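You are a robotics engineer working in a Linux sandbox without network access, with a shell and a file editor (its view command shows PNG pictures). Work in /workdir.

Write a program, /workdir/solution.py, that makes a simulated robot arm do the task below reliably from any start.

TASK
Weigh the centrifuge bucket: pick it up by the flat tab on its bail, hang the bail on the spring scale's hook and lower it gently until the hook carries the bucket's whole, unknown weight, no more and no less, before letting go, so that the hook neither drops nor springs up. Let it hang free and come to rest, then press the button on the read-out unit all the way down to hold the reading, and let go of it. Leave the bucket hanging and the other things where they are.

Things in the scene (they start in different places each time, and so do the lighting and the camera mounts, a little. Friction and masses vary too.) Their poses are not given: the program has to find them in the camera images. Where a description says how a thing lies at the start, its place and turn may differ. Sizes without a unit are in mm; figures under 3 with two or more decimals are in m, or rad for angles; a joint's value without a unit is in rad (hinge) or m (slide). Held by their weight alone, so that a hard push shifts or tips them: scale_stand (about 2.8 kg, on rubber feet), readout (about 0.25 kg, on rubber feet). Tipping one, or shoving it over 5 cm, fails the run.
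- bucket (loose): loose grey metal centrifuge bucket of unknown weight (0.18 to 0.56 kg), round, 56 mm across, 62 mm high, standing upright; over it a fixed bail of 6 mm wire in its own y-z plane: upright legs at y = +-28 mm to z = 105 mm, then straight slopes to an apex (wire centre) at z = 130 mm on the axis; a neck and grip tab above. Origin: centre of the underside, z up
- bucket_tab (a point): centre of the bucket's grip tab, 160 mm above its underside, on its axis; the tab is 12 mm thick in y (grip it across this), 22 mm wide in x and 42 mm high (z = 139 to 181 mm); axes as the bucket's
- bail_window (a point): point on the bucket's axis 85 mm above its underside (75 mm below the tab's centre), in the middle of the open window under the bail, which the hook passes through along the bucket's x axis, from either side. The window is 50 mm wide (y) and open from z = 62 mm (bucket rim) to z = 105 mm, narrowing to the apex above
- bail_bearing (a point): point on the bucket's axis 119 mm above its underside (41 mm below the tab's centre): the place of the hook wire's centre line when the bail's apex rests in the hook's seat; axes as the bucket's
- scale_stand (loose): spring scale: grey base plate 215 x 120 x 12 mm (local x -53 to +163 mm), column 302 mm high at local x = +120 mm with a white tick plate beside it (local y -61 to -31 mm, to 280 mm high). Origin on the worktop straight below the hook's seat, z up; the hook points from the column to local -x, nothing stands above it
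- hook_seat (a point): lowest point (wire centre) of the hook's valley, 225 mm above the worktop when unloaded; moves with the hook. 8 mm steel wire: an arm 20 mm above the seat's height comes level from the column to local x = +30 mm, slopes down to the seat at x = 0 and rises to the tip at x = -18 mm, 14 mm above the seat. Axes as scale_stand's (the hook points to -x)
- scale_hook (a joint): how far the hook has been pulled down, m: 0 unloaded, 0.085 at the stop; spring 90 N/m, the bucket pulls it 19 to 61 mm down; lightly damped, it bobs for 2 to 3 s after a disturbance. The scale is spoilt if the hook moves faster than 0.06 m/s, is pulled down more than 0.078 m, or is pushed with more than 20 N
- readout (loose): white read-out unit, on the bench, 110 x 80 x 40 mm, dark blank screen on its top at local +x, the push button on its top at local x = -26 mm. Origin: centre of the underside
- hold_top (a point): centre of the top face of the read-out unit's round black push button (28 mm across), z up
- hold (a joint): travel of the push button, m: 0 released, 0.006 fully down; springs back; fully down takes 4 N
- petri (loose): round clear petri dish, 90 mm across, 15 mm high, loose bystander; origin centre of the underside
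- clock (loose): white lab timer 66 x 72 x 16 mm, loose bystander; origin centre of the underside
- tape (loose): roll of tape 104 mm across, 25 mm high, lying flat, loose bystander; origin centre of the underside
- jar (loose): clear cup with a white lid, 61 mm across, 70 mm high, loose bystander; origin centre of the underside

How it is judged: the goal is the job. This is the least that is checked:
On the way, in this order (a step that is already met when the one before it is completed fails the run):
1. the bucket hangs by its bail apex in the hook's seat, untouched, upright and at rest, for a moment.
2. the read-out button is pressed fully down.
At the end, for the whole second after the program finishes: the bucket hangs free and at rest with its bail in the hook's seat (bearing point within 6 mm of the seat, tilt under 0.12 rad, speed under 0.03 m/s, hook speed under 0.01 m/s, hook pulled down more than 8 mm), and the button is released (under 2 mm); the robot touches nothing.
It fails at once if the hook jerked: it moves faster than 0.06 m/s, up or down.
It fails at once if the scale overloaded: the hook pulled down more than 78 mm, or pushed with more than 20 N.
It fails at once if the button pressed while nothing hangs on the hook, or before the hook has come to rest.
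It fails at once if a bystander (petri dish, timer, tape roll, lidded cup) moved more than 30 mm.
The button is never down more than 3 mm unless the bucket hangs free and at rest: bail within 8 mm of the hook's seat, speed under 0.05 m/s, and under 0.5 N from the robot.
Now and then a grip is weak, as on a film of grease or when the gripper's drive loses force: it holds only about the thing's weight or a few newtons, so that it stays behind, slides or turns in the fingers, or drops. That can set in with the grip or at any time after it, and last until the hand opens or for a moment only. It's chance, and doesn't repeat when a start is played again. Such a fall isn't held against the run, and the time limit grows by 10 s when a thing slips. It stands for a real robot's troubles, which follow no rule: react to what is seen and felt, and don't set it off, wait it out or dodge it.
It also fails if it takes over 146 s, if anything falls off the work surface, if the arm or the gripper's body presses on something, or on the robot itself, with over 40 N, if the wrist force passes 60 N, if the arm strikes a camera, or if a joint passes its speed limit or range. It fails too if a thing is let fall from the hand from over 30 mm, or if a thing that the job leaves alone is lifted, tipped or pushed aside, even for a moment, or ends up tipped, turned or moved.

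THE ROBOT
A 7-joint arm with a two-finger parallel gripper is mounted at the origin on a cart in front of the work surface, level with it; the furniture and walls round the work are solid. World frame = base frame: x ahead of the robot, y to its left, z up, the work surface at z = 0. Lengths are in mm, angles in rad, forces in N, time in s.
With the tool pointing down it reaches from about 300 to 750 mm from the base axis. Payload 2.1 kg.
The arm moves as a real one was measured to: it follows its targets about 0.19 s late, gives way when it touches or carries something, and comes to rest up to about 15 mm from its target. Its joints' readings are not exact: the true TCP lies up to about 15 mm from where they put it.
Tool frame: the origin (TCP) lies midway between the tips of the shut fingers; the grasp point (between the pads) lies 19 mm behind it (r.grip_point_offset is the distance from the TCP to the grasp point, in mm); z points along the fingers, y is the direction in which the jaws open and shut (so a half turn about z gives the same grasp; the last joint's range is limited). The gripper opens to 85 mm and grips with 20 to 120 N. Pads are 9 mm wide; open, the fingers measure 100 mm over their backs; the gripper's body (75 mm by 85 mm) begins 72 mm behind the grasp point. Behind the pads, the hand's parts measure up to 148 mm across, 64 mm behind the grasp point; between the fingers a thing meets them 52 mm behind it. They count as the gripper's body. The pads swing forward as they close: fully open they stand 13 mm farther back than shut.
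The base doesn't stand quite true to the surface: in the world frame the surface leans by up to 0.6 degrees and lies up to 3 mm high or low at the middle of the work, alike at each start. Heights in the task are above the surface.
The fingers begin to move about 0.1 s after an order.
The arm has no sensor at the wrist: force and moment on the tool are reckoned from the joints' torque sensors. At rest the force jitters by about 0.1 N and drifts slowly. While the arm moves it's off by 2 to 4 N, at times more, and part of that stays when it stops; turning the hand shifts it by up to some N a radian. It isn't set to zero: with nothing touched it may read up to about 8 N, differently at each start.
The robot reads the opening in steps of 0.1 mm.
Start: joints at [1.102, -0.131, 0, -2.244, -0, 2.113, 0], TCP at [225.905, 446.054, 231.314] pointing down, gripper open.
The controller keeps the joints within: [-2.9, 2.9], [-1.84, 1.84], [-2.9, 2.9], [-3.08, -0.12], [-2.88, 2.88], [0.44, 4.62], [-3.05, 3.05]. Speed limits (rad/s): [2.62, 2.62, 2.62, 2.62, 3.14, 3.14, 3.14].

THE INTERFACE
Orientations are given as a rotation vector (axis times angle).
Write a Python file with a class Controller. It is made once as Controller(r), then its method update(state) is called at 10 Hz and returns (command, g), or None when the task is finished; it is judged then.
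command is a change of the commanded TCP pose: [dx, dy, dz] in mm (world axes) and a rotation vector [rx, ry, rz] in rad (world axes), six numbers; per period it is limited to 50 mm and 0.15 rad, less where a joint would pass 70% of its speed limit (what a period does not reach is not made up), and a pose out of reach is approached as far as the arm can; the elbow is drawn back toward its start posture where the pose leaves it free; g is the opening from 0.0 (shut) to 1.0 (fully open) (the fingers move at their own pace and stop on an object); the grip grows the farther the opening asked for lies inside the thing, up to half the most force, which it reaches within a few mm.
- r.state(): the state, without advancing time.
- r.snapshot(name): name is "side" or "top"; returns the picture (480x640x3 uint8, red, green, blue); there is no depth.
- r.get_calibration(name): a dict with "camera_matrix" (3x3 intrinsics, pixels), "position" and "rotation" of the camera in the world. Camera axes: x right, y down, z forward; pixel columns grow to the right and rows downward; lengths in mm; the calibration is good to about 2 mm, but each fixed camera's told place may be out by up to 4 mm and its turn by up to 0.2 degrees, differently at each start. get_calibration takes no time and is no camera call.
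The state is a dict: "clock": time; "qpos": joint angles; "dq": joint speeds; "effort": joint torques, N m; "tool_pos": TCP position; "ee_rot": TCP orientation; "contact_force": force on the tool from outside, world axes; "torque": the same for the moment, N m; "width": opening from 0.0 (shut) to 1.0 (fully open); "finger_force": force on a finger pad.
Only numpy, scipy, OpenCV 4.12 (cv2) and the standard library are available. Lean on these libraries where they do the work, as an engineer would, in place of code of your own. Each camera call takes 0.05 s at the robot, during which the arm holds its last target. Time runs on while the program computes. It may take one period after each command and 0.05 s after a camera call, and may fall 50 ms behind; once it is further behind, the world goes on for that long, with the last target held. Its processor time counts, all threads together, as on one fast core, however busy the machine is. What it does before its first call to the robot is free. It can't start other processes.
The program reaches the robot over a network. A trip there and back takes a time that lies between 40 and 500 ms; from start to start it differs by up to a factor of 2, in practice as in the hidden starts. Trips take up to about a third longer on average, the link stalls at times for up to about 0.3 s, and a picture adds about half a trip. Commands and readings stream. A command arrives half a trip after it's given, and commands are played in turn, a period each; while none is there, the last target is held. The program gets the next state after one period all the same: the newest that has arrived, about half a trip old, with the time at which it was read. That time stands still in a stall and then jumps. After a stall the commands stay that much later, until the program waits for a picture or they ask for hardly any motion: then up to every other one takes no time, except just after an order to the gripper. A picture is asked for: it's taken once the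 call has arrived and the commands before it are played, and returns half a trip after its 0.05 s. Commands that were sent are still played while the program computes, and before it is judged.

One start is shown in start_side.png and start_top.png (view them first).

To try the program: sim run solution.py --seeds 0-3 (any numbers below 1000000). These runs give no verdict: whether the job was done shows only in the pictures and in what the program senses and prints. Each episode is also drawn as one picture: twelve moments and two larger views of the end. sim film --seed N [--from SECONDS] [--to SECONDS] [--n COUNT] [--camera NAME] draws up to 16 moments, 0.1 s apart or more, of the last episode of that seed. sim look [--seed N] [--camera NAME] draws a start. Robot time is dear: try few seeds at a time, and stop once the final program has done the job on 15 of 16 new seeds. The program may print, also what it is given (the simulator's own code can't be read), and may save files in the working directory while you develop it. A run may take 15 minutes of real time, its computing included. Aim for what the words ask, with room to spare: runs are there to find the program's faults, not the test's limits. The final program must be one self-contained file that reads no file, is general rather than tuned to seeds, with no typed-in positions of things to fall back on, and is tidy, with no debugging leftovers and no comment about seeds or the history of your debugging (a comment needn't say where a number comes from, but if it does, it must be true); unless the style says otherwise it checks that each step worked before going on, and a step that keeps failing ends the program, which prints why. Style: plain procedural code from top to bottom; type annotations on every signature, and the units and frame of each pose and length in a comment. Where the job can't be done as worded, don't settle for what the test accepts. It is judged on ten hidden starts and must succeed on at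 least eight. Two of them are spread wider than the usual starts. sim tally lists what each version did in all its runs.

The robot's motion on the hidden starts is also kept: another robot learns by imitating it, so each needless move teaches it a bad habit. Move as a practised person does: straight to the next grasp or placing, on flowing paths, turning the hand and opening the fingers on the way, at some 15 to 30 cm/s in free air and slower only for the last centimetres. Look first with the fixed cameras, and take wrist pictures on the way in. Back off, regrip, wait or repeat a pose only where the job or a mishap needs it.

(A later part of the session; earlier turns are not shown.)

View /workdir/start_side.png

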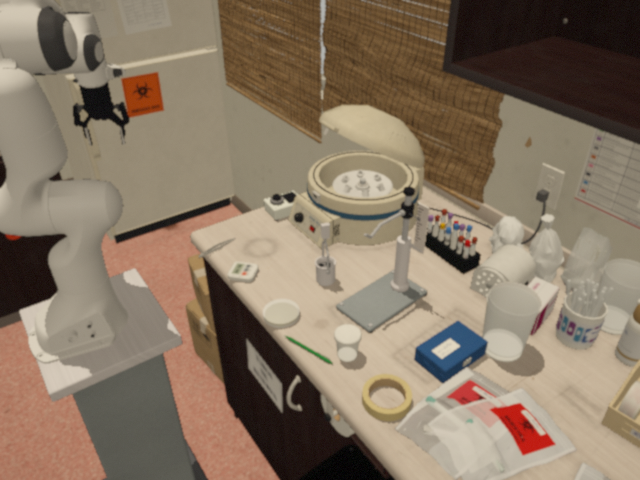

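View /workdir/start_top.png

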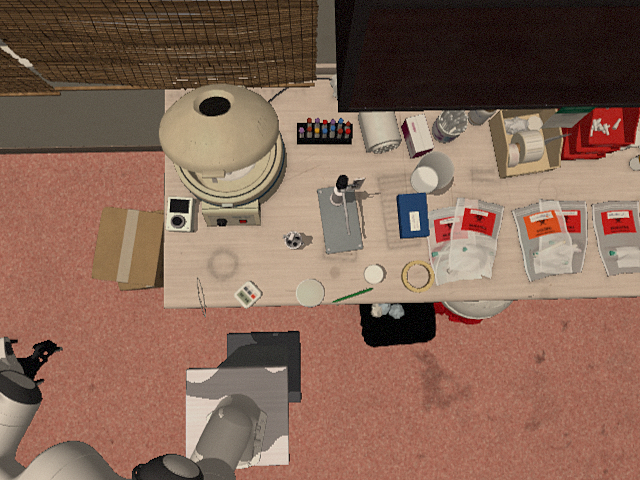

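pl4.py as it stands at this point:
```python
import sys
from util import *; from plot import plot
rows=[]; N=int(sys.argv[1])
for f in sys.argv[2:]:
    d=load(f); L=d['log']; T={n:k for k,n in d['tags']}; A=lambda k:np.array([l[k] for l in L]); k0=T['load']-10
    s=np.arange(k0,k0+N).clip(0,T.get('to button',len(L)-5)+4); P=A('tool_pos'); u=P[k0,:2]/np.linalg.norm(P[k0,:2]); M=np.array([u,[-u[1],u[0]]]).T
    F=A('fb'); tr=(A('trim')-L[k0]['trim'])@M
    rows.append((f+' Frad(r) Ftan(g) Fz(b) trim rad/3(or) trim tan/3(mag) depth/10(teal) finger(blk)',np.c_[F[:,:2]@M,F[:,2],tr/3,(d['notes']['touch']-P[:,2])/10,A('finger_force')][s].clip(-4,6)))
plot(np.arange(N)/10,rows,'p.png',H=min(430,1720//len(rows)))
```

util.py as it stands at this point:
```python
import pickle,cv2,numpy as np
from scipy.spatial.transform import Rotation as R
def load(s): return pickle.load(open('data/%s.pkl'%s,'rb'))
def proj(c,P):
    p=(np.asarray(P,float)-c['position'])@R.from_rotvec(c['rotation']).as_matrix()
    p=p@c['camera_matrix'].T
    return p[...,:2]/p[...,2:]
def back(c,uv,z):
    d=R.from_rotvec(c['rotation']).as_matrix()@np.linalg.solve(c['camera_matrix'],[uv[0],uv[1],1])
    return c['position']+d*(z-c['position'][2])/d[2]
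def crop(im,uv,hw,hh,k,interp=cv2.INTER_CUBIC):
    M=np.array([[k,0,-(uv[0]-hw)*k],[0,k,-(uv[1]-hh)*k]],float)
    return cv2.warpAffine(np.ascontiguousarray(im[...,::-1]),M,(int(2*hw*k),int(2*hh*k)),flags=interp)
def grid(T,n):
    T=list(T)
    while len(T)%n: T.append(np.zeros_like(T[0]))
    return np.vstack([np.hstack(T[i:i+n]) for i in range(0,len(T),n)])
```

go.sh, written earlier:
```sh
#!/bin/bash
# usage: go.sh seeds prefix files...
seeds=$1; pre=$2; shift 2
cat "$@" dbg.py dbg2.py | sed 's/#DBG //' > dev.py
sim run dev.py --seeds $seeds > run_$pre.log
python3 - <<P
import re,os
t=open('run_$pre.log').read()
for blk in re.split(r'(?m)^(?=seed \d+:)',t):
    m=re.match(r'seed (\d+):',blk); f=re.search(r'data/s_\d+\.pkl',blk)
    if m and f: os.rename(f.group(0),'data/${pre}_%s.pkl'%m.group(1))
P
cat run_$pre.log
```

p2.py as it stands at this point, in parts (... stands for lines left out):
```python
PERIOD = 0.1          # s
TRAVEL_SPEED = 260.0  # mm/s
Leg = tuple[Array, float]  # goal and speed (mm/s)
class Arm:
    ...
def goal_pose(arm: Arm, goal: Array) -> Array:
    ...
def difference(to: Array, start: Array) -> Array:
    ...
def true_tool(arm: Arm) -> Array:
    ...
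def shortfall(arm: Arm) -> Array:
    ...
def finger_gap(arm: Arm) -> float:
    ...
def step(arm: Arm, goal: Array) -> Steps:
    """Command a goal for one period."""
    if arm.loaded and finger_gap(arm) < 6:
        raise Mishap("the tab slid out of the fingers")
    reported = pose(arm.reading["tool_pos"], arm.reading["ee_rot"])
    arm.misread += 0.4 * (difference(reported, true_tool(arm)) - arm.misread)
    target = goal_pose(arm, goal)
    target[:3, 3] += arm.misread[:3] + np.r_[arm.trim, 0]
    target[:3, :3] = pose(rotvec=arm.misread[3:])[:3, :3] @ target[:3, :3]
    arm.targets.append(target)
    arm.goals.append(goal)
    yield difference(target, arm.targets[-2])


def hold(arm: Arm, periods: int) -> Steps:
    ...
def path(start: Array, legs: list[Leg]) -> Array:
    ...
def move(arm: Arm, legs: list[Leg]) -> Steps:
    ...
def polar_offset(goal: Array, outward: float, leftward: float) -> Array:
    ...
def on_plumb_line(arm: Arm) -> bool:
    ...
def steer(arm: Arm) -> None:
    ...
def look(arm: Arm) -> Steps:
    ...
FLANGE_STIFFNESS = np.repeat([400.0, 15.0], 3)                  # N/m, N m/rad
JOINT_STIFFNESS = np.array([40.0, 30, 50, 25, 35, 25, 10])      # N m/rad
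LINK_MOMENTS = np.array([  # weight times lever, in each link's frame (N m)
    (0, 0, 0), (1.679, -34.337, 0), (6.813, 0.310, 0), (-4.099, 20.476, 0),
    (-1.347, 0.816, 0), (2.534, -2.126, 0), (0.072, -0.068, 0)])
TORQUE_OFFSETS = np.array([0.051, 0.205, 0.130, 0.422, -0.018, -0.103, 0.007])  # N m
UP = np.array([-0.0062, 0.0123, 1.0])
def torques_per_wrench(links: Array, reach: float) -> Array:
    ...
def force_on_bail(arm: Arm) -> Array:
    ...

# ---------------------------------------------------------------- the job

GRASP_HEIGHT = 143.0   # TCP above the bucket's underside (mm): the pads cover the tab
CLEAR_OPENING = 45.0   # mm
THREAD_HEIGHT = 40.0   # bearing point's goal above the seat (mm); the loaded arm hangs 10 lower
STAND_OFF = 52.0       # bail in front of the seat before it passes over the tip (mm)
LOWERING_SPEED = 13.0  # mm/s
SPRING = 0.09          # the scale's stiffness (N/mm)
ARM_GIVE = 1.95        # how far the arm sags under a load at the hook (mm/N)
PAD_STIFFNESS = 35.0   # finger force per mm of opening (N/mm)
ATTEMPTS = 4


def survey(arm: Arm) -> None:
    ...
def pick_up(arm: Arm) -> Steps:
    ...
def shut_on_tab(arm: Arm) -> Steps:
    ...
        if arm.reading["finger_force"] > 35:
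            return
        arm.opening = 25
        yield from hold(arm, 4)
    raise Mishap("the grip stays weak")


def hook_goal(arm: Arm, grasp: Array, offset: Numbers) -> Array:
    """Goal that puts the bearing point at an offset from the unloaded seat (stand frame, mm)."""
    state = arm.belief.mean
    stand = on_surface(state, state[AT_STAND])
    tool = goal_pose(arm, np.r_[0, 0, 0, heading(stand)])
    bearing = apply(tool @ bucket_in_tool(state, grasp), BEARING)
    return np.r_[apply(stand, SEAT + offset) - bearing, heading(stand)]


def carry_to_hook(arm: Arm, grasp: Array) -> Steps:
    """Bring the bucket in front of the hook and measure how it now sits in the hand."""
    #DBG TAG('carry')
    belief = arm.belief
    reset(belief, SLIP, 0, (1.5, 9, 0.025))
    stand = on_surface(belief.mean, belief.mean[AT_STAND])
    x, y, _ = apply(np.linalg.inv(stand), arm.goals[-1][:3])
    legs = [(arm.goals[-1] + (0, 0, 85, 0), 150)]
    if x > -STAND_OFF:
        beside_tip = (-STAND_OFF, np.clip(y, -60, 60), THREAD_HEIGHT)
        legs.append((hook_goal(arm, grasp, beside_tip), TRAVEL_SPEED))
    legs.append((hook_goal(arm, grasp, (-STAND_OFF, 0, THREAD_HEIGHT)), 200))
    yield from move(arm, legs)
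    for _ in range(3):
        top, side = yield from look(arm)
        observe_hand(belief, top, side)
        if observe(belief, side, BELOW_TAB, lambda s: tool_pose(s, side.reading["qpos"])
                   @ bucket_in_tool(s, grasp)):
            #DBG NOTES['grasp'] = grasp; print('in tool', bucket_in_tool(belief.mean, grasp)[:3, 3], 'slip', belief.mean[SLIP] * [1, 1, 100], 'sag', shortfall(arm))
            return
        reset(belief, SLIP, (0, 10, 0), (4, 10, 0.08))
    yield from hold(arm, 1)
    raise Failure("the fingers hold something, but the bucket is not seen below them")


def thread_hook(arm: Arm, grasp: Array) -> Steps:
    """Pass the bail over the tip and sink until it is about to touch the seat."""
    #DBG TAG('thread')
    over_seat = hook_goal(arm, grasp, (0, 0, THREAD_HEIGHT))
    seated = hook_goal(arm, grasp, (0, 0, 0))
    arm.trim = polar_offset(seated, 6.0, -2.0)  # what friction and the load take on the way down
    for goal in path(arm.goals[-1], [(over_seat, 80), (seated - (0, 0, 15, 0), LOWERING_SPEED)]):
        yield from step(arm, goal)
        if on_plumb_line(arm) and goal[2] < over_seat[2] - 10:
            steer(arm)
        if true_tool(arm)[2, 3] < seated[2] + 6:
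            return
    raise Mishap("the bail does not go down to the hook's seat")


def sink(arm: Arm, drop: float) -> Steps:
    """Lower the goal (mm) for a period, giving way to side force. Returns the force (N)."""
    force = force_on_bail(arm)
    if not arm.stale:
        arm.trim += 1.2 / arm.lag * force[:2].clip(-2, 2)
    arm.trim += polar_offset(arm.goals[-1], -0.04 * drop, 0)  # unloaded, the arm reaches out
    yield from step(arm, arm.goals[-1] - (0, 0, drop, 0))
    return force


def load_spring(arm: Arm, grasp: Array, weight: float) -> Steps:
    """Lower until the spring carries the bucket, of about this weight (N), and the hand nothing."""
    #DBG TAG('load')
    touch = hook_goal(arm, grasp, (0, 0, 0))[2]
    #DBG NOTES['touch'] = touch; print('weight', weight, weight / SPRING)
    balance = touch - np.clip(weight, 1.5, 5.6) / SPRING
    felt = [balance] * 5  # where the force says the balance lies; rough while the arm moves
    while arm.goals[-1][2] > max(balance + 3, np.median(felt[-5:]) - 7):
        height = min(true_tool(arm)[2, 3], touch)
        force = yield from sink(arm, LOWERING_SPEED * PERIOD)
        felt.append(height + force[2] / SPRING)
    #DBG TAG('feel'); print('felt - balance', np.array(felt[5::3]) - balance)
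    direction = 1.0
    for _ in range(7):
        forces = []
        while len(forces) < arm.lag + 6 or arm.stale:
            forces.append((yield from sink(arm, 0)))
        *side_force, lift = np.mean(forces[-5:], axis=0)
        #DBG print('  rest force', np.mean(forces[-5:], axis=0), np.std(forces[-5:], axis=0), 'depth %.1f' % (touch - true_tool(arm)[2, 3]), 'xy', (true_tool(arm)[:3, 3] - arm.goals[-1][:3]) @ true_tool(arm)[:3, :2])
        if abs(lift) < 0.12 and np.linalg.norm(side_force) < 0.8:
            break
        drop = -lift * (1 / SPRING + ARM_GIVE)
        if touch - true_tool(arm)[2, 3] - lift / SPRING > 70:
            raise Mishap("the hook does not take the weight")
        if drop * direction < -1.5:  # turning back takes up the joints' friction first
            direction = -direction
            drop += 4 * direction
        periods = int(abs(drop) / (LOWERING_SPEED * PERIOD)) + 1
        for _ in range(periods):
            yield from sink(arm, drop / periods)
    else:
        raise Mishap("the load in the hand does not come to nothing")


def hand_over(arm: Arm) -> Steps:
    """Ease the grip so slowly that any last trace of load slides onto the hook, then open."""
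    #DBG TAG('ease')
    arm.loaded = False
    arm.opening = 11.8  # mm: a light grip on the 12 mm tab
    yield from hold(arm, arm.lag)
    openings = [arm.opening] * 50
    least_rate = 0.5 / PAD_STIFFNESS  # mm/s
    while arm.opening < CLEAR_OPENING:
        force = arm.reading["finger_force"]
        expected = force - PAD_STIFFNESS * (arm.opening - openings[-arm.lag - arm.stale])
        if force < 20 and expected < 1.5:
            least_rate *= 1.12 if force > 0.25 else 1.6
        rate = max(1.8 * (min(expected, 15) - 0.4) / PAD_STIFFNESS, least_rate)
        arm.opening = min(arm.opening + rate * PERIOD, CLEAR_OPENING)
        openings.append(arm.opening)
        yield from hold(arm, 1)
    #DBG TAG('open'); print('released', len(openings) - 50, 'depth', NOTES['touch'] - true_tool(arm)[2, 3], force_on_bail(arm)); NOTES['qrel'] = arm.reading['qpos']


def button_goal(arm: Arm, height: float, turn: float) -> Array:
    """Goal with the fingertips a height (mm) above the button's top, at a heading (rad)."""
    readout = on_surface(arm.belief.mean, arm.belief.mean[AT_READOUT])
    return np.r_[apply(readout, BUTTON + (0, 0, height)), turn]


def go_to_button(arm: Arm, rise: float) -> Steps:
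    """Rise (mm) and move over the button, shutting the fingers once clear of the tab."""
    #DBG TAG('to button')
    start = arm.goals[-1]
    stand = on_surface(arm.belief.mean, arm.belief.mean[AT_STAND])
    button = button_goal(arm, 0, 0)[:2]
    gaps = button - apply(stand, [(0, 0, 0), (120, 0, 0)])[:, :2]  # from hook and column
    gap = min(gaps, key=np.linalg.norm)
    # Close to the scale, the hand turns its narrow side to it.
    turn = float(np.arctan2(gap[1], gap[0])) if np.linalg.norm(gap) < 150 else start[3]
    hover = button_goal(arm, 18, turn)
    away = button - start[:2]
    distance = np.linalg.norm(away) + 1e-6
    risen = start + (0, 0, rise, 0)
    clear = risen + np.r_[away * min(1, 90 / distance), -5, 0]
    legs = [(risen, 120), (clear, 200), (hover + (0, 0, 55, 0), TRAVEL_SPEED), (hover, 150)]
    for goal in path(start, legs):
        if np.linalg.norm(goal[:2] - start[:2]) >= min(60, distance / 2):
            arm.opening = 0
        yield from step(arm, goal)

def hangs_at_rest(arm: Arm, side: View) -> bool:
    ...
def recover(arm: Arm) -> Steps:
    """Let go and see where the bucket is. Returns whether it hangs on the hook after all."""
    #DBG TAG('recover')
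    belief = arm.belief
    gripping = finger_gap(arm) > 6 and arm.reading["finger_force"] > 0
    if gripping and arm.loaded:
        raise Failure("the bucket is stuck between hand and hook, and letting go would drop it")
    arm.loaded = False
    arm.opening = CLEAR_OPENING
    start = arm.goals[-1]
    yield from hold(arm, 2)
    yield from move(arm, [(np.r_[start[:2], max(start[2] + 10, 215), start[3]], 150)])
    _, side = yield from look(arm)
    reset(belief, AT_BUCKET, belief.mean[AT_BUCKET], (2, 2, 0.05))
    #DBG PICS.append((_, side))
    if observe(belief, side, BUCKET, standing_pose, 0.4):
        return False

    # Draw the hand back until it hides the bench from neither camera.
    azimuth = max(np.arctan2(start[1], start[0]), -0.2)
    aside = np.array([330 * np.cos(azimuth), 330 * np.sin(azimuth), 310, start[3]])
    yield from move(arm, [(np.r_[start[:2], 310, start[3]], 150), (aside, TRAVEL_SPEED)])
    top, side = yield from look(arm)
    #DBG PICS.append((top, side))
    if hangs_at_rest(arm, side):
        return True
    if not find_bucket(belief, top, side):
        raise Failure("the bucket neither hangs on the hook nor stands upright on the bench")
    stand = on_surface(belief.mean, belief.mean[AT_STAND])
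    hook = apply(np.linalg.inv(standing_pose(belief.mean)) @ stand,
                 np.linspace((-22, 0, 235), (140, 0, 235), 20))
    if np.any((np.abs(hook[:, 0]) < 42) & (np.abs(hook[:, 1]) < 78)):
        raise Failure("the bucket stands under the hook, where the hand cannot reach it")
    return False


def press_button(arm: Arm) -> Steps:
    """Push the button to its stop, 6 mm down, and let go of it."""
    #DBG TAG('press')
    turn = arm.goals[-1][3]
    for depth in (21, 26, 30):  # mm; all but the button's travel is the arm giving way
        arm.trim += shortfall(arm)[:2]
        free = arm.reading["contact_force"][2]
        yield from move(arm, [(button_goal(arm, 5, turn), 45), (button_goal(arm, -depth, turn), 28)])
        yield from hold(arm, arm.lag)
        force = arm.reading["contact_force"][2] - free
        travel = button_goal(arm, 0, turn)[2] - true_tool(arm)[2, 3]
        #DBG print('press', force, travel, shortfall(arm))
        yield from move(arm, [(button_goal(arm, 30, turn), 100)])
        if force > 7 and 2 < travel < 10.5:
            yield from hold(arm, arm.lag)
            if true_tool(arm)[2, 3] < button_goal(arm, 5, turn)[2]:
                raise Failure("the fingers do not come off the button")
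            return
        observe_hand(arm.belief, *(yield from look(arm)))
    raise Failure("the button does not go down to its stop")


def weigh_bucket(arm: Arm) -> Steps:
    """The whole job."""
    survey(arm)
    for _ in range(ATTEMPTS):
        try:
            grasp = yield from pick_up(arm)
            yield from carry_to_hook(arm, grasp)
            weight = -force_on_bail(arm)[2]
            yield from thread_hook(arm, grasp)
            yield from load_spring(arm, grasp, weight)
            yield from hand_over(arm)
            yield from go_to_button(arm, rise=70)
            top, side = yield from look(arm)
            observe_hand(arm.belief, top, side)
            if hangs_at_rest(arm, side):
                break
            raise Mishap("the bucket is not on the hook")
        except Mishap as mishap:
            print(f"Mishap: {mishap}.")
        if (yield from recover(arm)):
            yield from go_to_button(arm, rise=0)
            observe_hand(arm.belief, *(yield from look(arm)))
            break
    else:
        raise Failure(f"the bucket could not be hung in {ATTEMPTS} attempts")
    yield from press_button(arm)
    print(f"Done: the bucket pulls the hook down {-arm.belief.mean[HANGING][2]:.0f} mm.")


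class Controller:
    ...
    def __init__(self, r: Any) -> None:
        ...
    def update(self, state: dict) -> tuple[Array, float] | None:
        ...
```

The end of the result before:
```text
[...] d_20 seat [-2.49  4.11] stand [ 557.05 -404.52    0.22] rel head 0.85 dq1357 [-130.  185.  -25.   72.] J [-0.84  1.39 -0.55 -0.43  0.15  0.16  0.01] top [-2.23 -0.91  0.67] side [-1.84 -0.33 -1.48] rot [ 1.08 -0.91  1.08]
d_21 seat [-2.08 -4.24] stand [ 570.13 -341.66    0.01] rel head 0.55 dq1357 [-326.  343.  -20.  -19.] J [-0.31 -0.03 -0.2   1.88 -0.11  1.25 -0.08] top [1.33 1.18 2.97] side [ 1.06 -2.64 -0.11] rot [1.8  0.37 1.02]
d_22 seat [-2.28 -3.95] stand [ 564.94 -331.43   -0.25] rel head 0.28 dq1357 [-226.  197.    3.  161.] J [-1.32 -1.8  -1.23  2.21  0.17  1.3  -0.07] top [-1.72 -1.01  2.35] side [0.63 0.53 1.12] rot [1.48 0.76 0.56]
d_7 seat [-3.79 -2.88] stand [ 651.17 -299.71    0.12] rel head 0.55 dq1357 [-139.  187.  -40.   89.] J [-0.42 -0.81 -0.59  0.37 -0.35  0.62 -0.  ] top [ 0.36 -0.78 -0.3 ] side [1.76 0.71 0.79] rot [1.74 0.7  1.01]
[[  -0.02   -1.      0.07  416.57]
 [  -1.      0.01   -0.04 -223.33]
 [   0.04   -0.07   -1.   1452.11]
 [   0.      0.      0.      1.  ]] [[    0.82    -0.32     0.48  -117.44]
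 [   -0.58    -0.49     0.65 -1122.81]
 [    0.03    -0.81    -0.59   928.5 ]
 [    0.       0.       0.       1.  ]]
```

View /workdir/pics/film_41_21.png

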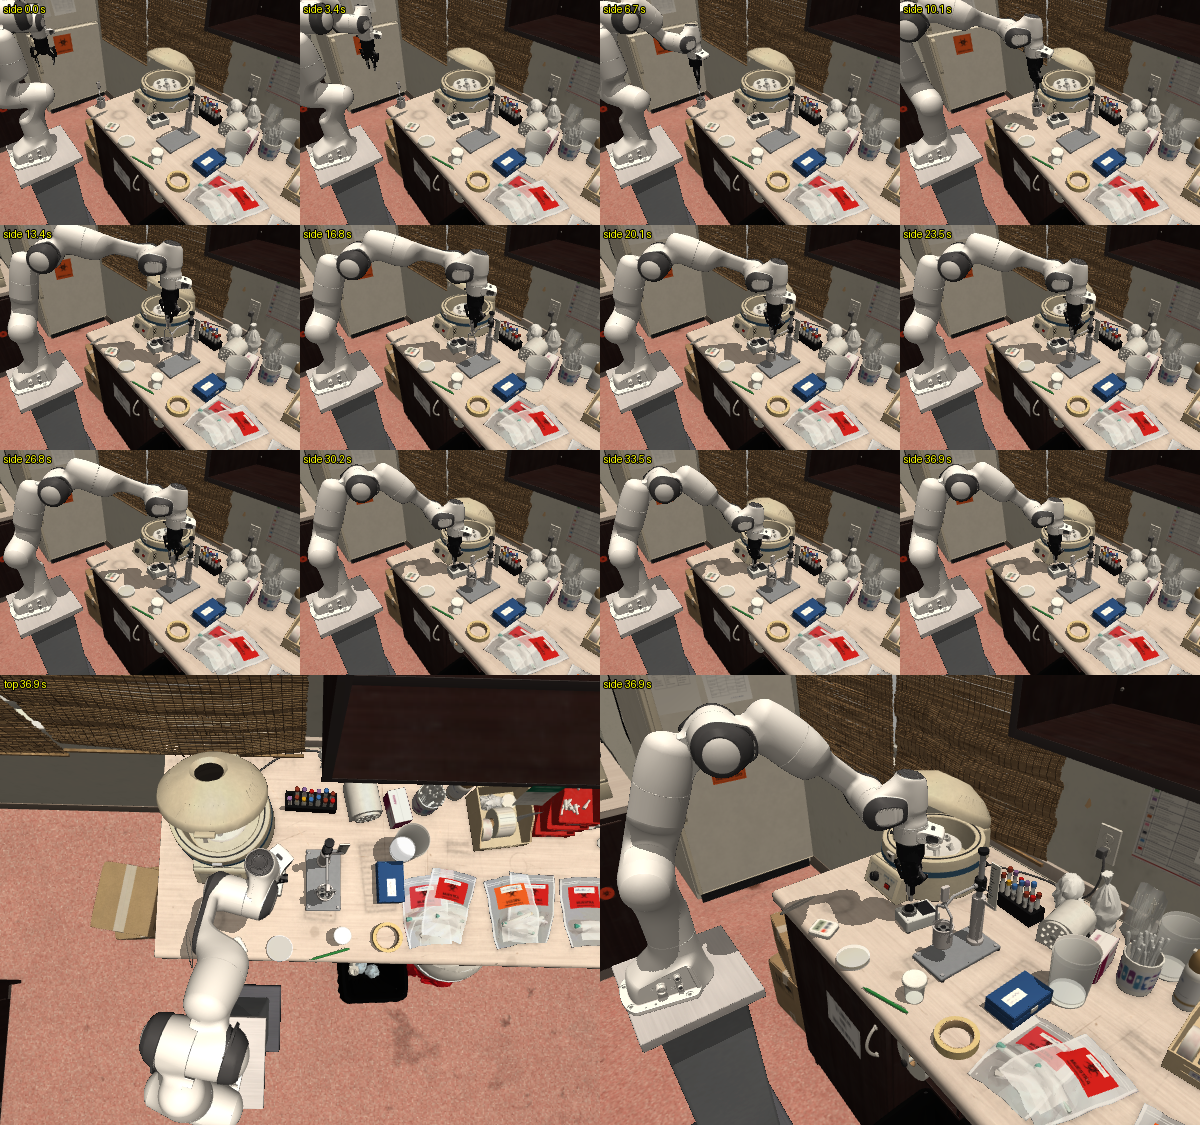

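```bash
cd /workdir; python3 - <<'E'
s=open('p2.py').read()
a=s.index('def hook_goal('); b=s.index('def button_goal(')
s=s[:a]+'''def hook_goal(arm: Arm, grasp: Array, offset: Numbers) -> Array:
    """Goal that puts the bearing point at an offset from the unloaded seat (stand frame, mm)."""
    state = arm.belief.mean
    stand = on_surface(state, state[AT_STAND])
    tool = goal_pose(arm, np.r_[0, 0, 0, heading(stand)])
    bearing = apply(tool @ bucket_in_tool(state, grasp), BEARING)
    return np.r_[apply(stand, SEAT + SEAT_BY_TOUCH + offset) - bearing, heading(stand)]


def carry_to_hook(arm: Arm, grasp: Array) -> Steps:
    """Lift the bucket and bring it in front of the hook."""
    #DBG TAG('carry')
    reset(arm.belief, SLIP, 0, (1.5, 9, 0.025))
    stand = on_surface(arm.belief.mean, arm.belief.mean[AT_STAND])
    x, y, _ = apply(np.linalg.inv(stand), arm.goals[-1][:3])
    legs = [(arm.goals[-1] + (0, 0, 85, 0), 150)]
    if x > -STAND_OFF:
        beside_tip = (-STAND_OFF, np.clip(y, -60, 60), THREAD_HEIGHT)
        legs.append((hook_goal(arm, grasp, beside_tip), TRAVEL_SPEED))
    legs.append((hook_goal(arm, grasp, (-STAND_OFF, 0, THREAD_HEIGHT)), 200))
    yield from move(arm, legs)


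def back_off_hook(arm: Arm, grasp: Array) -> Steps:
    """Lift the bail off the hook and draw it back over the tip."""
    #DBG TAG('back off')
    yield from move(arm, [(hook_goal(arm, grasp, (0, 0, THREAD_HEIGHT + 5)), LOWERING_SPEED),
                          (hook_goal(arm, grasp, (-STAND_OFF, 0, THREAD_HEIGHT + 5)), 60)])
    reset(arm.belief, SLIP, arm.belief.mean[SLIP], (3, 9, 0.05))


def inspect_bucket(arm: Arm, grasp: Array) -> Steps:
    """See how the bucket sits in the hand. Returns its rough weight (N)."""
    belief = arm.belief
    for _ in range(3):
        top, side = yield from look(arm)
        observe_hand(belief, top, side)
        if observe(belief, side, BELOW_TAB, lambda s: tool_pose(s, side.reading["qpos"])
                   @ bucket_in_tool(s, grasp)):
            #DBG NOTES['grasp'] = grasp; print('in tool', bucket_in_tool(belief.mean, grasp)[:3, 3], 'slip', belief.mean[SLIP] * [1, 1, 100], 'sag', shortfall(arm))
            return -force_on_bail(arm)[2]
        reset(belief, SLIP, (0, 10, 0), (4, 10, 0.08))
    yield from hold(arm, 1)
    raise Failure("the fingers hold something, but the bucket is not seen below them")


def thread_hook(arm: Arm, grasp: Array) -> Steps:
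    """Pass the bail over the tip and sink until it is about to touch the seat."""
    #DBG TAG('thread')
    over_seat = hook_goal(arm, grasp, (0, 0, THREAD_HEIGHT))
    seated = hook_goal(arm, grasp, (0, 0, 0))
    arm.trim = polar_offset(seated, 6.0, -2.0)  # what friction and the load take on the way down
    for goal in path(arm.goals[-1], [(over_seat, 80), (seated - (0, 0, 25, 0), LOWERING_SPEED)]):
        yield from step(arm, goal)
        if on_plumb_line(arm) and goal[2] < over_seat[2] - 10:
            steer(arm)
        if true_tool(arm)[2, 3] < seated[2] + 6 or goal[2] < seated[2] - 2:
            return


def sink(arm: Arm, drop: float) -> Steps:
    """Lower the goal (mm) for a period, giving way to any side force."""
    if not arm.stale:
        arm.trim += 1.2 / arm.lag * force_on_bail(arm)[:2].clip(-2, 2)
    arm.trim += polar_offset(arm.goals[-1], -0.04 * drop, 0)  # unloaded, the arm reaches out
    yield from step(arm, arm.goals[-1] - (0, 0, drop, 0))


def feel_at_rest(arm: Arm) -> Steps:
    """Let the arm stop and return the mean force on the bail (N)."""
    forces, heights = [], []
    for waited in range(40):
        yield from sink(arm, 0)
        if not arm.stale:
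            forces.append(force_on_bail(arm))
            heights.append(true_tool(arm)[2, 3])
            if waited >= arm.lag + 5 and np.ptp(heights[-4:]) < 0.5:
                break
    return np.mean(forces[-4:], axis=0)


def load_spring(arm: Arm, grasp: Array, weight: float) -> Steps:
    """Lower until the spring carries the bucket, of about this weight (N), and the hand nothing.

    The balance is approached from above: turning back flips the joints'
    friction, which pushes the bail sideways.
    """
    #DBG TAG('load')
    touch = hook_goal(arm, grasp, (0, 0, 0))[2]
    #DBG NOTES['touch'] = touch; print('weight', weight, weight / SPRING)
    balance = touch - np.clip(weight, 1.5, 5.6) / SPRING
    felt = [balance] * 5  # where the force says the balance lies; rough while the arm moves
    while arm.goals[-1][2] > max(balance + 8, np.median(felt[-5:]) - 5):
        felt.append(min(true_tool(arm)[2, 3], touch) + force_on_bail(arm)[2] / SPRING)
        yield from sink(arm, LOWERING_SPEED * PERIOD)
    #DBG TAG('feel'); print('felt - balance', np.array(felt[5::3]) - balance)
    for rest in range(8):
        force = yield from feel_at_rest(arm)
        #DBG print('  rest force', force, 'depth %.1f' % (touch - true_tool(arm)[2, 3]), 'xy', (true_tool(arm)[:3, 3] - arm.goals[-1][:3]) @ true_tool(arm)[:3, :2])
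        if -0.13 < force[2] < 0.2 and (np.linalg.norm(force[:2]) < 0.8 or rest > 2):
            return
        if touch - true_tool(arm)[2, 3] - force[2] / SPRING > 72:
            raise Mishap("the hook does not take the weight")
        drop = -0.9 * force[2] * (1 / SPRING + ARM_GIVE)
        if force[2] >= 0.2:
            above = arm.goals[-1] + (0, 0, 18 - drop, 0)
            yield from move(arm, [(above, LOWERING_SPEED), (above - (0, 0, 12, 0), LOWERING_SPEED)])
        elif drop > 0:
            periods = int(drop / (LOWERING_SPEED * PERIOD)) + 2
            for _ in range(periods):
                yield from sink(arm, drop / periods)
    raise Mishap("the load in the hand does not come to nothing")


def hand_over(arm: Arm) -> Steps:
    """Ease the grip so slowly that any last trace of load slides onto the hook, then open."""
    #DBG TAG('ease')
    arm.loaded = False
    arm.opening = 11.8  # mm: a light grip on the 12 mm tab
    yield from hold(arm, arm.lag)
    openings = [arm.opening] * 50
    least_rate = 0.5 / PAD_STIFFNESS  # mm/s
    while arm.opening < CLEAR_OPENING:
        force = arm.reading["finger_force"]
        expected = force - PAD_STIFFNESS * (arm.opening - openings[-arm.lag - arm.stale])
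        if force < 25 and expected < 1.5:
            least_rate = min(least_rate * np.interp(force, (0.05, 0.3), (2.2, 1.12)), 80)
        rate = max(1.8 * (min(expected, 5 + force / 2) - 0.4) / PAD_STIFFNESS, least_rate)
        arm.opening = min(arm.opening + rate * PERIOD, CLEAR_OPENING)
        openings.append(arm.opening)
        yield from hold(arm, 1)
    #DBG TAG('open'); print('released', len(openings) - 50, 'depth', NOTES['touch'] - true_tool(arm)[2, 3], force_on_bail(arm)); NOTES['qrel'] = arm.reading['qpos']


'''+s[b:]
s=s.replace('''        if force < 25 and expected < 1.5:
''','''        if expected < 1.5:
''').replace('''        rate = max(1.8 * (min(expected, 5 + force / 2) - 0.4) / PAD_STIFFNESS, least_rate)
''','''        rate = max(1.8 * (expected - 0.4) / PAD_STIFFNESS, least_rate)
''').replace('''    yield from hold(arm, arm.lag)
    openings = [arm.opening] * 50
''','''    for _ in range(3 * arm.lag):
        yield from hold(arm, 1)
        if arm.reading["finger_force"] < 20:
            break
    yield from hold(arm, 1)
    openings = [arm.opening] * 50
''')
s=s.replace('''LOWERING_SPEED = 13.0  # mm/s
''','''LOWERING_SPEED = 15.0  # mm/s
SEAT_BY_TOUCH = np.array([-2.3, -1.0, 2.5])  # mean felt less seen seat, stand frame (mm)
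''')
s=s.replace('''    gripping = finger_gap(arm) > 6 and arm.reading["finger_force"] > 0
    if gripping and arm.loaded:
        raise Failure("the bucket is stuck between hand and hook, and letting go would drop it")
    arm.loaded = False
''','')
s=s.replace('''    if arm.loaded and finger_gap(arm) < 6:
''','''    if arm.loaded and finger_gap(arm) < 6:
        arm.loaded = False
''')
s=s.replace('''            grasp = yield from pick_up(arm)
            yield from carry_to_hook(arm, grasp)
            weight = -force_on_bail(arm)[2]
''','''            if arm.loaded:
                yield from back_off_hook(arm, grasp)
            else:
                grasp = yield from pick_up(arm)
                yield from carry_to_hook(arm, grasp)
            weight = yield from inspect_bucket(arm, grasp)
''').replace('        if (yield from recover(arm)):','        if not arm.loaded and (yield from recover(arm)):')
open('p2.py','w').write(s)
E
./go.sh 20,22,23,24 e p1.py p2.py | grep -v -e fixture -e ' obs ' -e drawn;  python3 pl4.py 150 e_20 e_22 e_23 e_24
```

View /workdir/p.png

```text
seed 20: ran (36.75 s, 1.09 s of it while the program computed)
  peaks (forces smoothed over 0.04 s; joint_speed as a share of its limit): {'wrist_N': 16.22, 'joint_speed': 0.28}
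  printed:
    trip 0.3 7
    bucket 0.52 [ 477.18 -185.16    4.35] [0.45 0.27 0.23 0.22 0.22 0.2  0.19 0.18]
    [0.0] approach
    [7.3] close
    grip 10.152224824355972 59.66364368761788 short [-0.48 -0.28 -1.04]
    [8.2] carry
    in tool [  0.54   0.   144.04] slip [-0.18 -0.34 -0.46] sag [-2.18 -2.11 10.44]
    [11.9] thread
    [15.2] load
    weight 3.6230769189686685 40.256410210762986
    [17.6] feel
    felt - balance [-2.32 -2.29 -1.43 -3.18 -3.98 -4.13 -5.85 -7.72]
      rest force [-0.54  0.72 -0.45] depth 35.4 xy [ 0.25 -3.28]
      rest force [-0.41  0.27  0.01] depth 40.7 xy [ 0.21 -3.4 ]
    [20.7] ease
    [25.5] open
    released 42 depth 40.92449820005703 [-0.05 -0.02  0.09]
    [25.5] to button
    hanging [ -1.27   2.02 -38.29] bearing at release [-0.23  0.28  0.37]
    [30.3] press
    press 12.53999034535725 5.468719879292365 [  3.34  -1.03 -15.53]
    Done: the bucket pulls the hook down 38 mm.
    data/s_1799218171089226264.pkl
seed 22: ran (44.65 s, 1.08 s of it while the program computed)
  peaks (forces smoothed over 0.04 s; joint_speed as a share of its limit): {'wrist_N': 16.85, 'joint_speed': 0.27}
  printed:
    trip 0.2639 6
    bucket 0.53 [532.01 -92.99   4.17] [0.42 0.26 0.25 0.2  0.22 0.26 0.18 0.2 ]
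    [0.0] approach
    [6.9] close
    grip 10.39110070257611 58.722402697208054 short [-1.68 -1.42 -0.96]
    [7.8] carry
    Mishap: the tab slid out of the fingers.
    [9.1] recover
    [11.3] approach
    [14.6] close
    grip 10.271662763466043 59.09319608050282 short [-2.04 -1.11 -1.29]
    [15.4] carry
    in tool [ -1.83   0.   143.6 ] slip [ 0.1  -1.14  0.25] sag [ 1.73  4.5  12.86]
    [18.9] thread
    [22.1] load
    weight 5.099351221946187 56.6594580216243
    [25.8] feel
    felt - balance [ 3.4   4.29  2.38  3.23  4.59  2.59  2.38  2.9  -0.19  0.04  0.84  2.64  1.35]
      rest force [-0.1  -0.08 -0.53] depth 50.0 xy [2.36 3.44]
      rest force [-0.   -0.1  -0.07] depth 55.1 xy [2.35 3.46]
    [28.8] ease
    [34.1] open
    released 47 depth 55.30155599019935 [-0.27  0.2   0.18]
    [34.1] to button
    hanging [  0.72  -1.4  -55.79] bearing at release [-0.74 -1.5   3.15]
    [38.6] press
    press 13.145466973298536 4.793902701025516 [ -1.    -0.27 -16.2 ]
    Done: the bucket pulls the hook down 56 mm.
    data/s_1799218195595087982.pkl
seed 23: ran (38.05 s, 1.11 s of it while the program computed)
  peaks (forces smoothed over 0.04 s; joint_speed as a share of its limit): {'wrist_N': 12.82, 'joint_speed': 0.25}
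  printed:
    trip 0.2833333333333333 6
    bucket 0.55 [526.17  22.51   3.73] [0.44 0.26 0.26 0.2  0.25 0.2  0.21 0.23]
    [0.0] approach
    [6.5] close
    grip 10.271662763466043 59.37420615015071 short [-0.53 -1.25 -1.07]
    [7.3] carry
    in tool [ -0.16   0.   143.49] slip [-0.19 -1.1  -0.5 ] sag [-0.41 -3.66 12.83]
    [11.9] thread
    [15.1] load
    weight 4.982113934595324 55.3568214955036
    [18.7] feel
    felt - balance [ 1.46  5.04  3.06  1.99  2.62  2.74 -0.49  2.33 -0.07  1.06  0.95  1.06]
      rest force [-0.07  0.01 -0.51] depth 48.6 xy [2.84 2.33]
      rest force [-0.02  0.   -0.08] depth 53.6 xy [2.8  2.35]
    [21.6] ease
    [27.4] open
    released 52 depth 53.52871042468439 [ 0.01  0.04 -0.05]
    [27.4] to button
    hanging [  0.2   -1.08 -55.02] bearing at release [ 0.25 -0.59  4.19]
    [31.3] press
    press 10.553983459417383 4.123116672655037 [ -0.11   0.54 -16.88]
    Done: the bucket pulls the hook down 55 mm.
    data/s_1799218177190155118.pkl
seed 24: ran (37.44 s, 1.07 s of it while the program computed)
  peaks (forces smoothed over 0.04 s; joint_speed as a share of its limit): {'wrist_N': 14.7, 'joint_speed': 0.37}
  printed:
    trip 0.32776666666666665 7
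    bucket 0.59 [482.84 164.51   3.95] [0.46 0.25 0.27 0.23 0.27 0.24 0.22 0.23]
    [0.0] approach
    [6.3] close
    grip 10.152224824355972 60.072314661811106 short [-0.37 -0.63 -1.39]
    [7.2] carry
    in tool [  2.58   0.   141.1 ] slip [ 0.02 -2.94  0.04] sag [ 0.84 -5.01 13.19]
    [12.4] thread
    [15.6] load
    weight 4.705596603469336 52.28440670521484
    [18.9] feel
    felt - balance [-1.95  1.02  1.88  0.48  1.67  2.18  0.71 -0.06  0.48 -0.07  2.53]
      rest force [ 0.19 -0.1  -0.23] depth 44.8 xy [1.29 1.  ]
      rest force [-0.13  0.01  0.02] depth 46.9 xy [1.34 1.07]
    [21.8] ease
    [26.3] open
    released 38 depth 46.965119863279995 [-0.14  0.11  0.1 ]
    [26.3] to button
    hanging [ -0.52  -0.58 -52.57] bearing at release [-0.36 -0.22  8.14]
    [31.0] press
    press 14.555060242677161 6.391059218325381 [ -1.39  -2.04 -14.61]
    Done: the bucket pulls the hook down 53 mm.
    data/s_1799218176087316629.pkl
4 run
```

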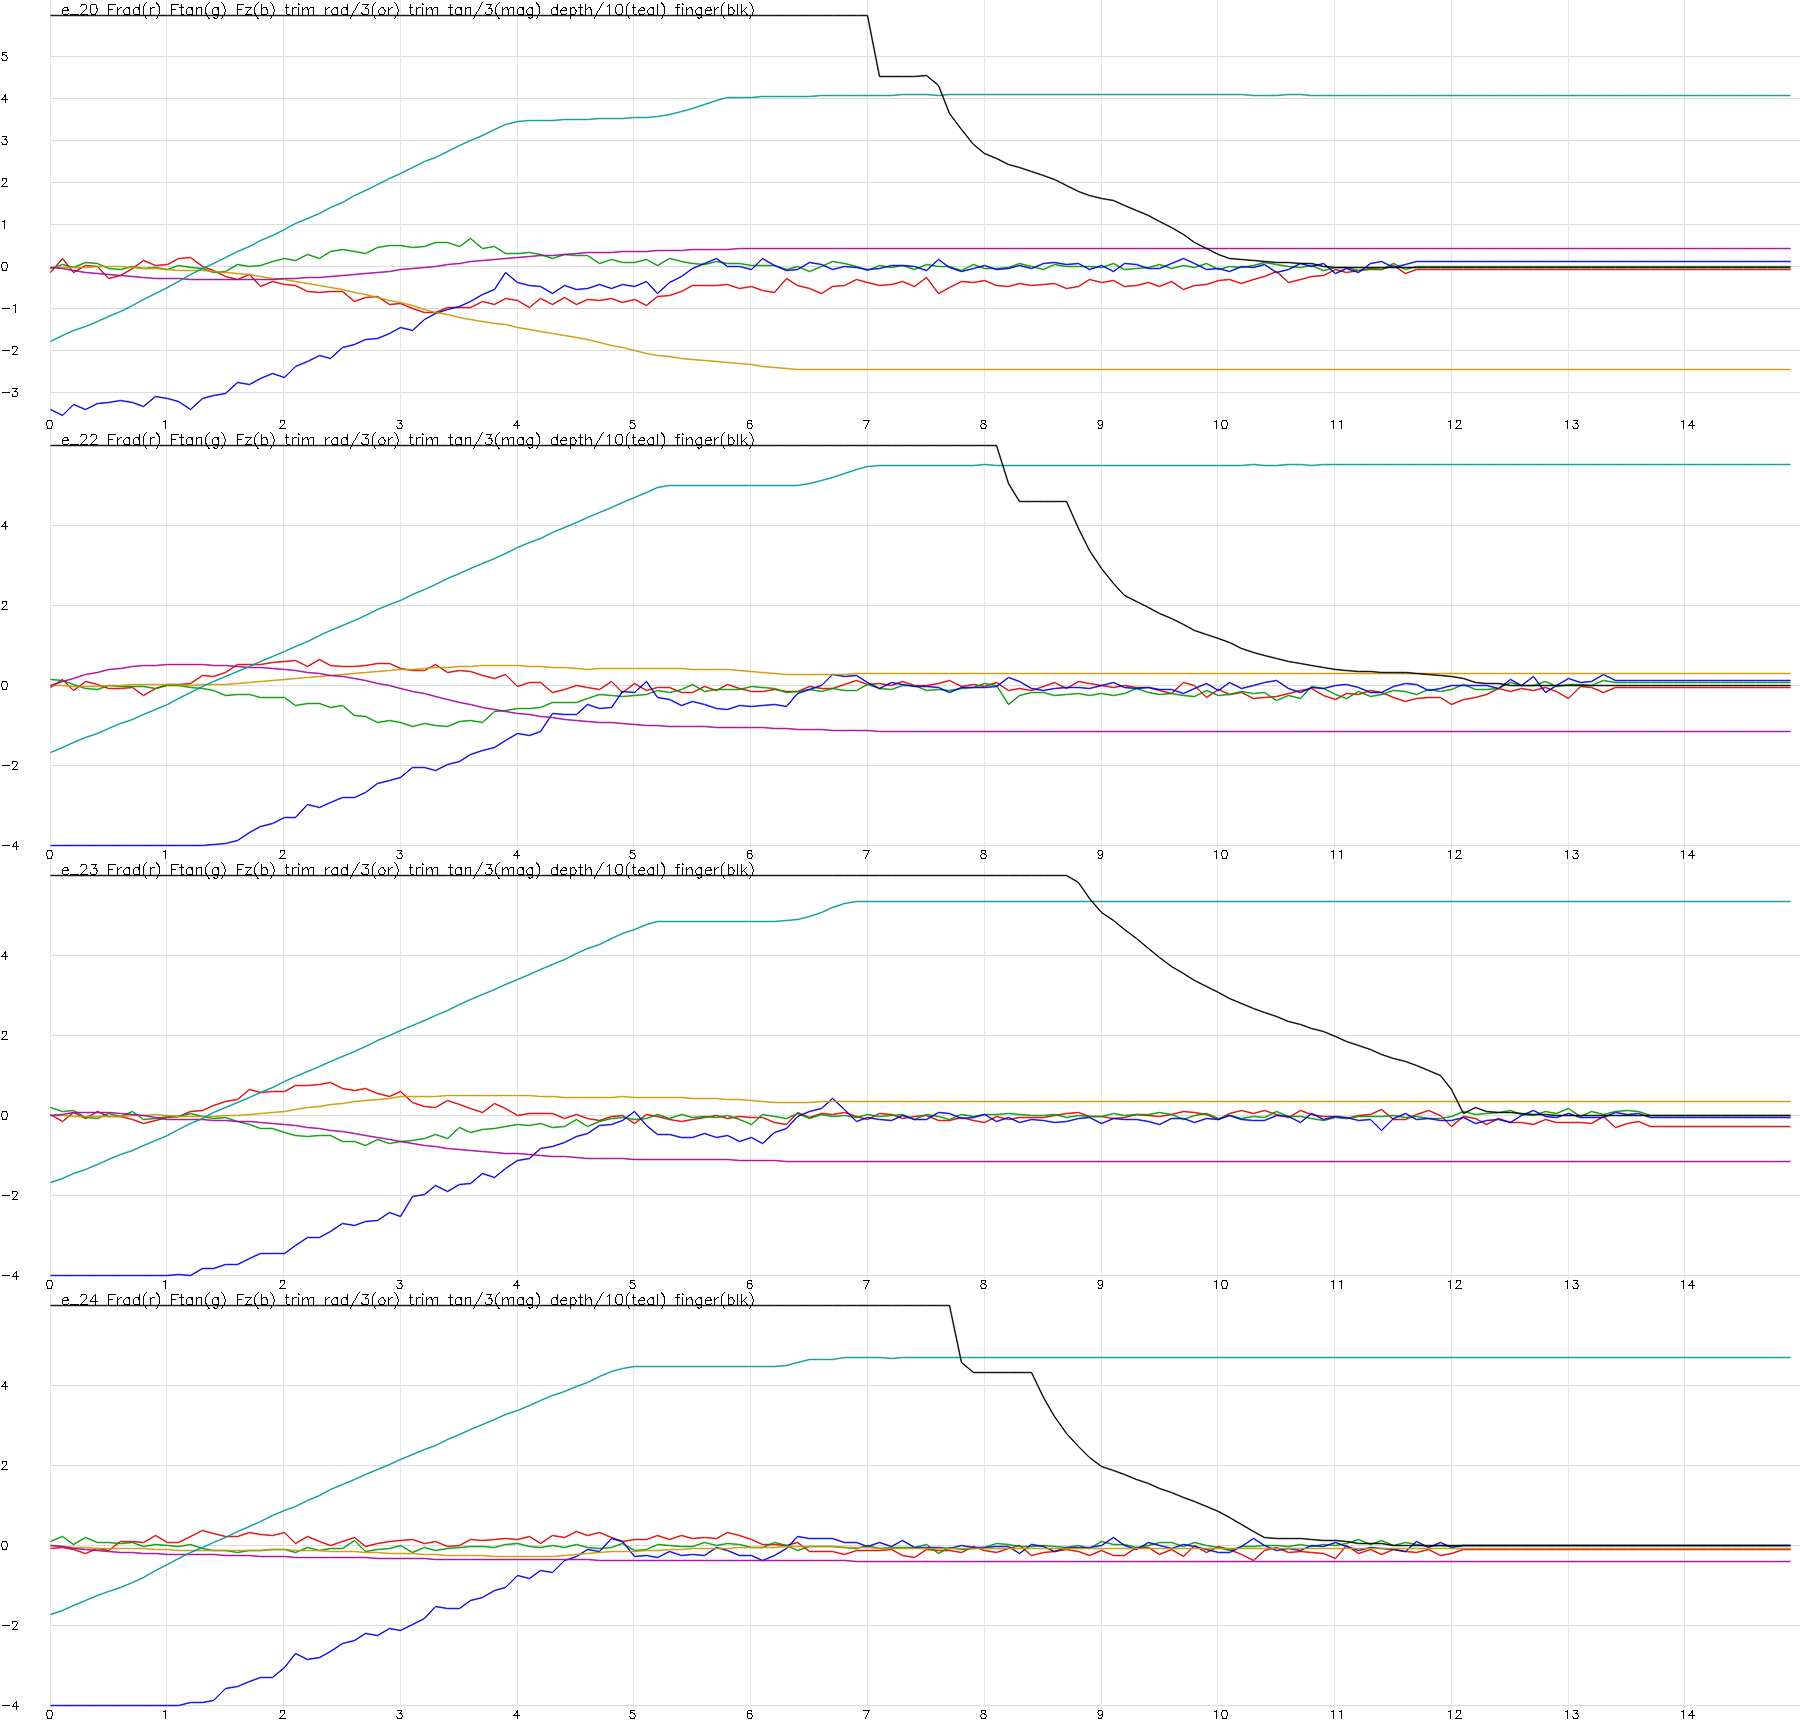

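```bash
cd /workdir; cat > ov.py <<'E'
import sys
from util import *
T=[]
for f in sys.argv[1:]:
    O=load(f)['obs']; i=[k for k,o in enumerate(O) if o['name']=='BELOW_TAB']
    for o in (O[i[0]-2],O[i[0]],O[i[-1]]):
        g=np.zeros((120,120),np.float32); g[:o['grey'].shape[0],:o['grey'].shape[1]]=o['grey']; k=7; c=(28,28)
        im=cv2.cvtColor(cv2.resize((g[28:92,28:92]*15).clip(0,255).astype(np.uint8),None,fx=k,fy=k,interpolation=cv2.INTER_CUBIC),cv2.COLOR_GRAY2BGR)
        for p in o['px']: cv2.circle(im,tuple(((p-28+.5)*k-.5).round().astype(int).tolist()),1,(0,0,255),-1)
        cv2.putText(im,'%s %s %.2f %s'%(f,o['name'],o['score'],o['shift'].round(1)),(4,14),0,.5,(0,255,255)); T.append(im)
cv2.imwrite('z.png',grid(T,3))
E
python3 ov.py e_24 e_23 e_20
```

View /workdir/z.png

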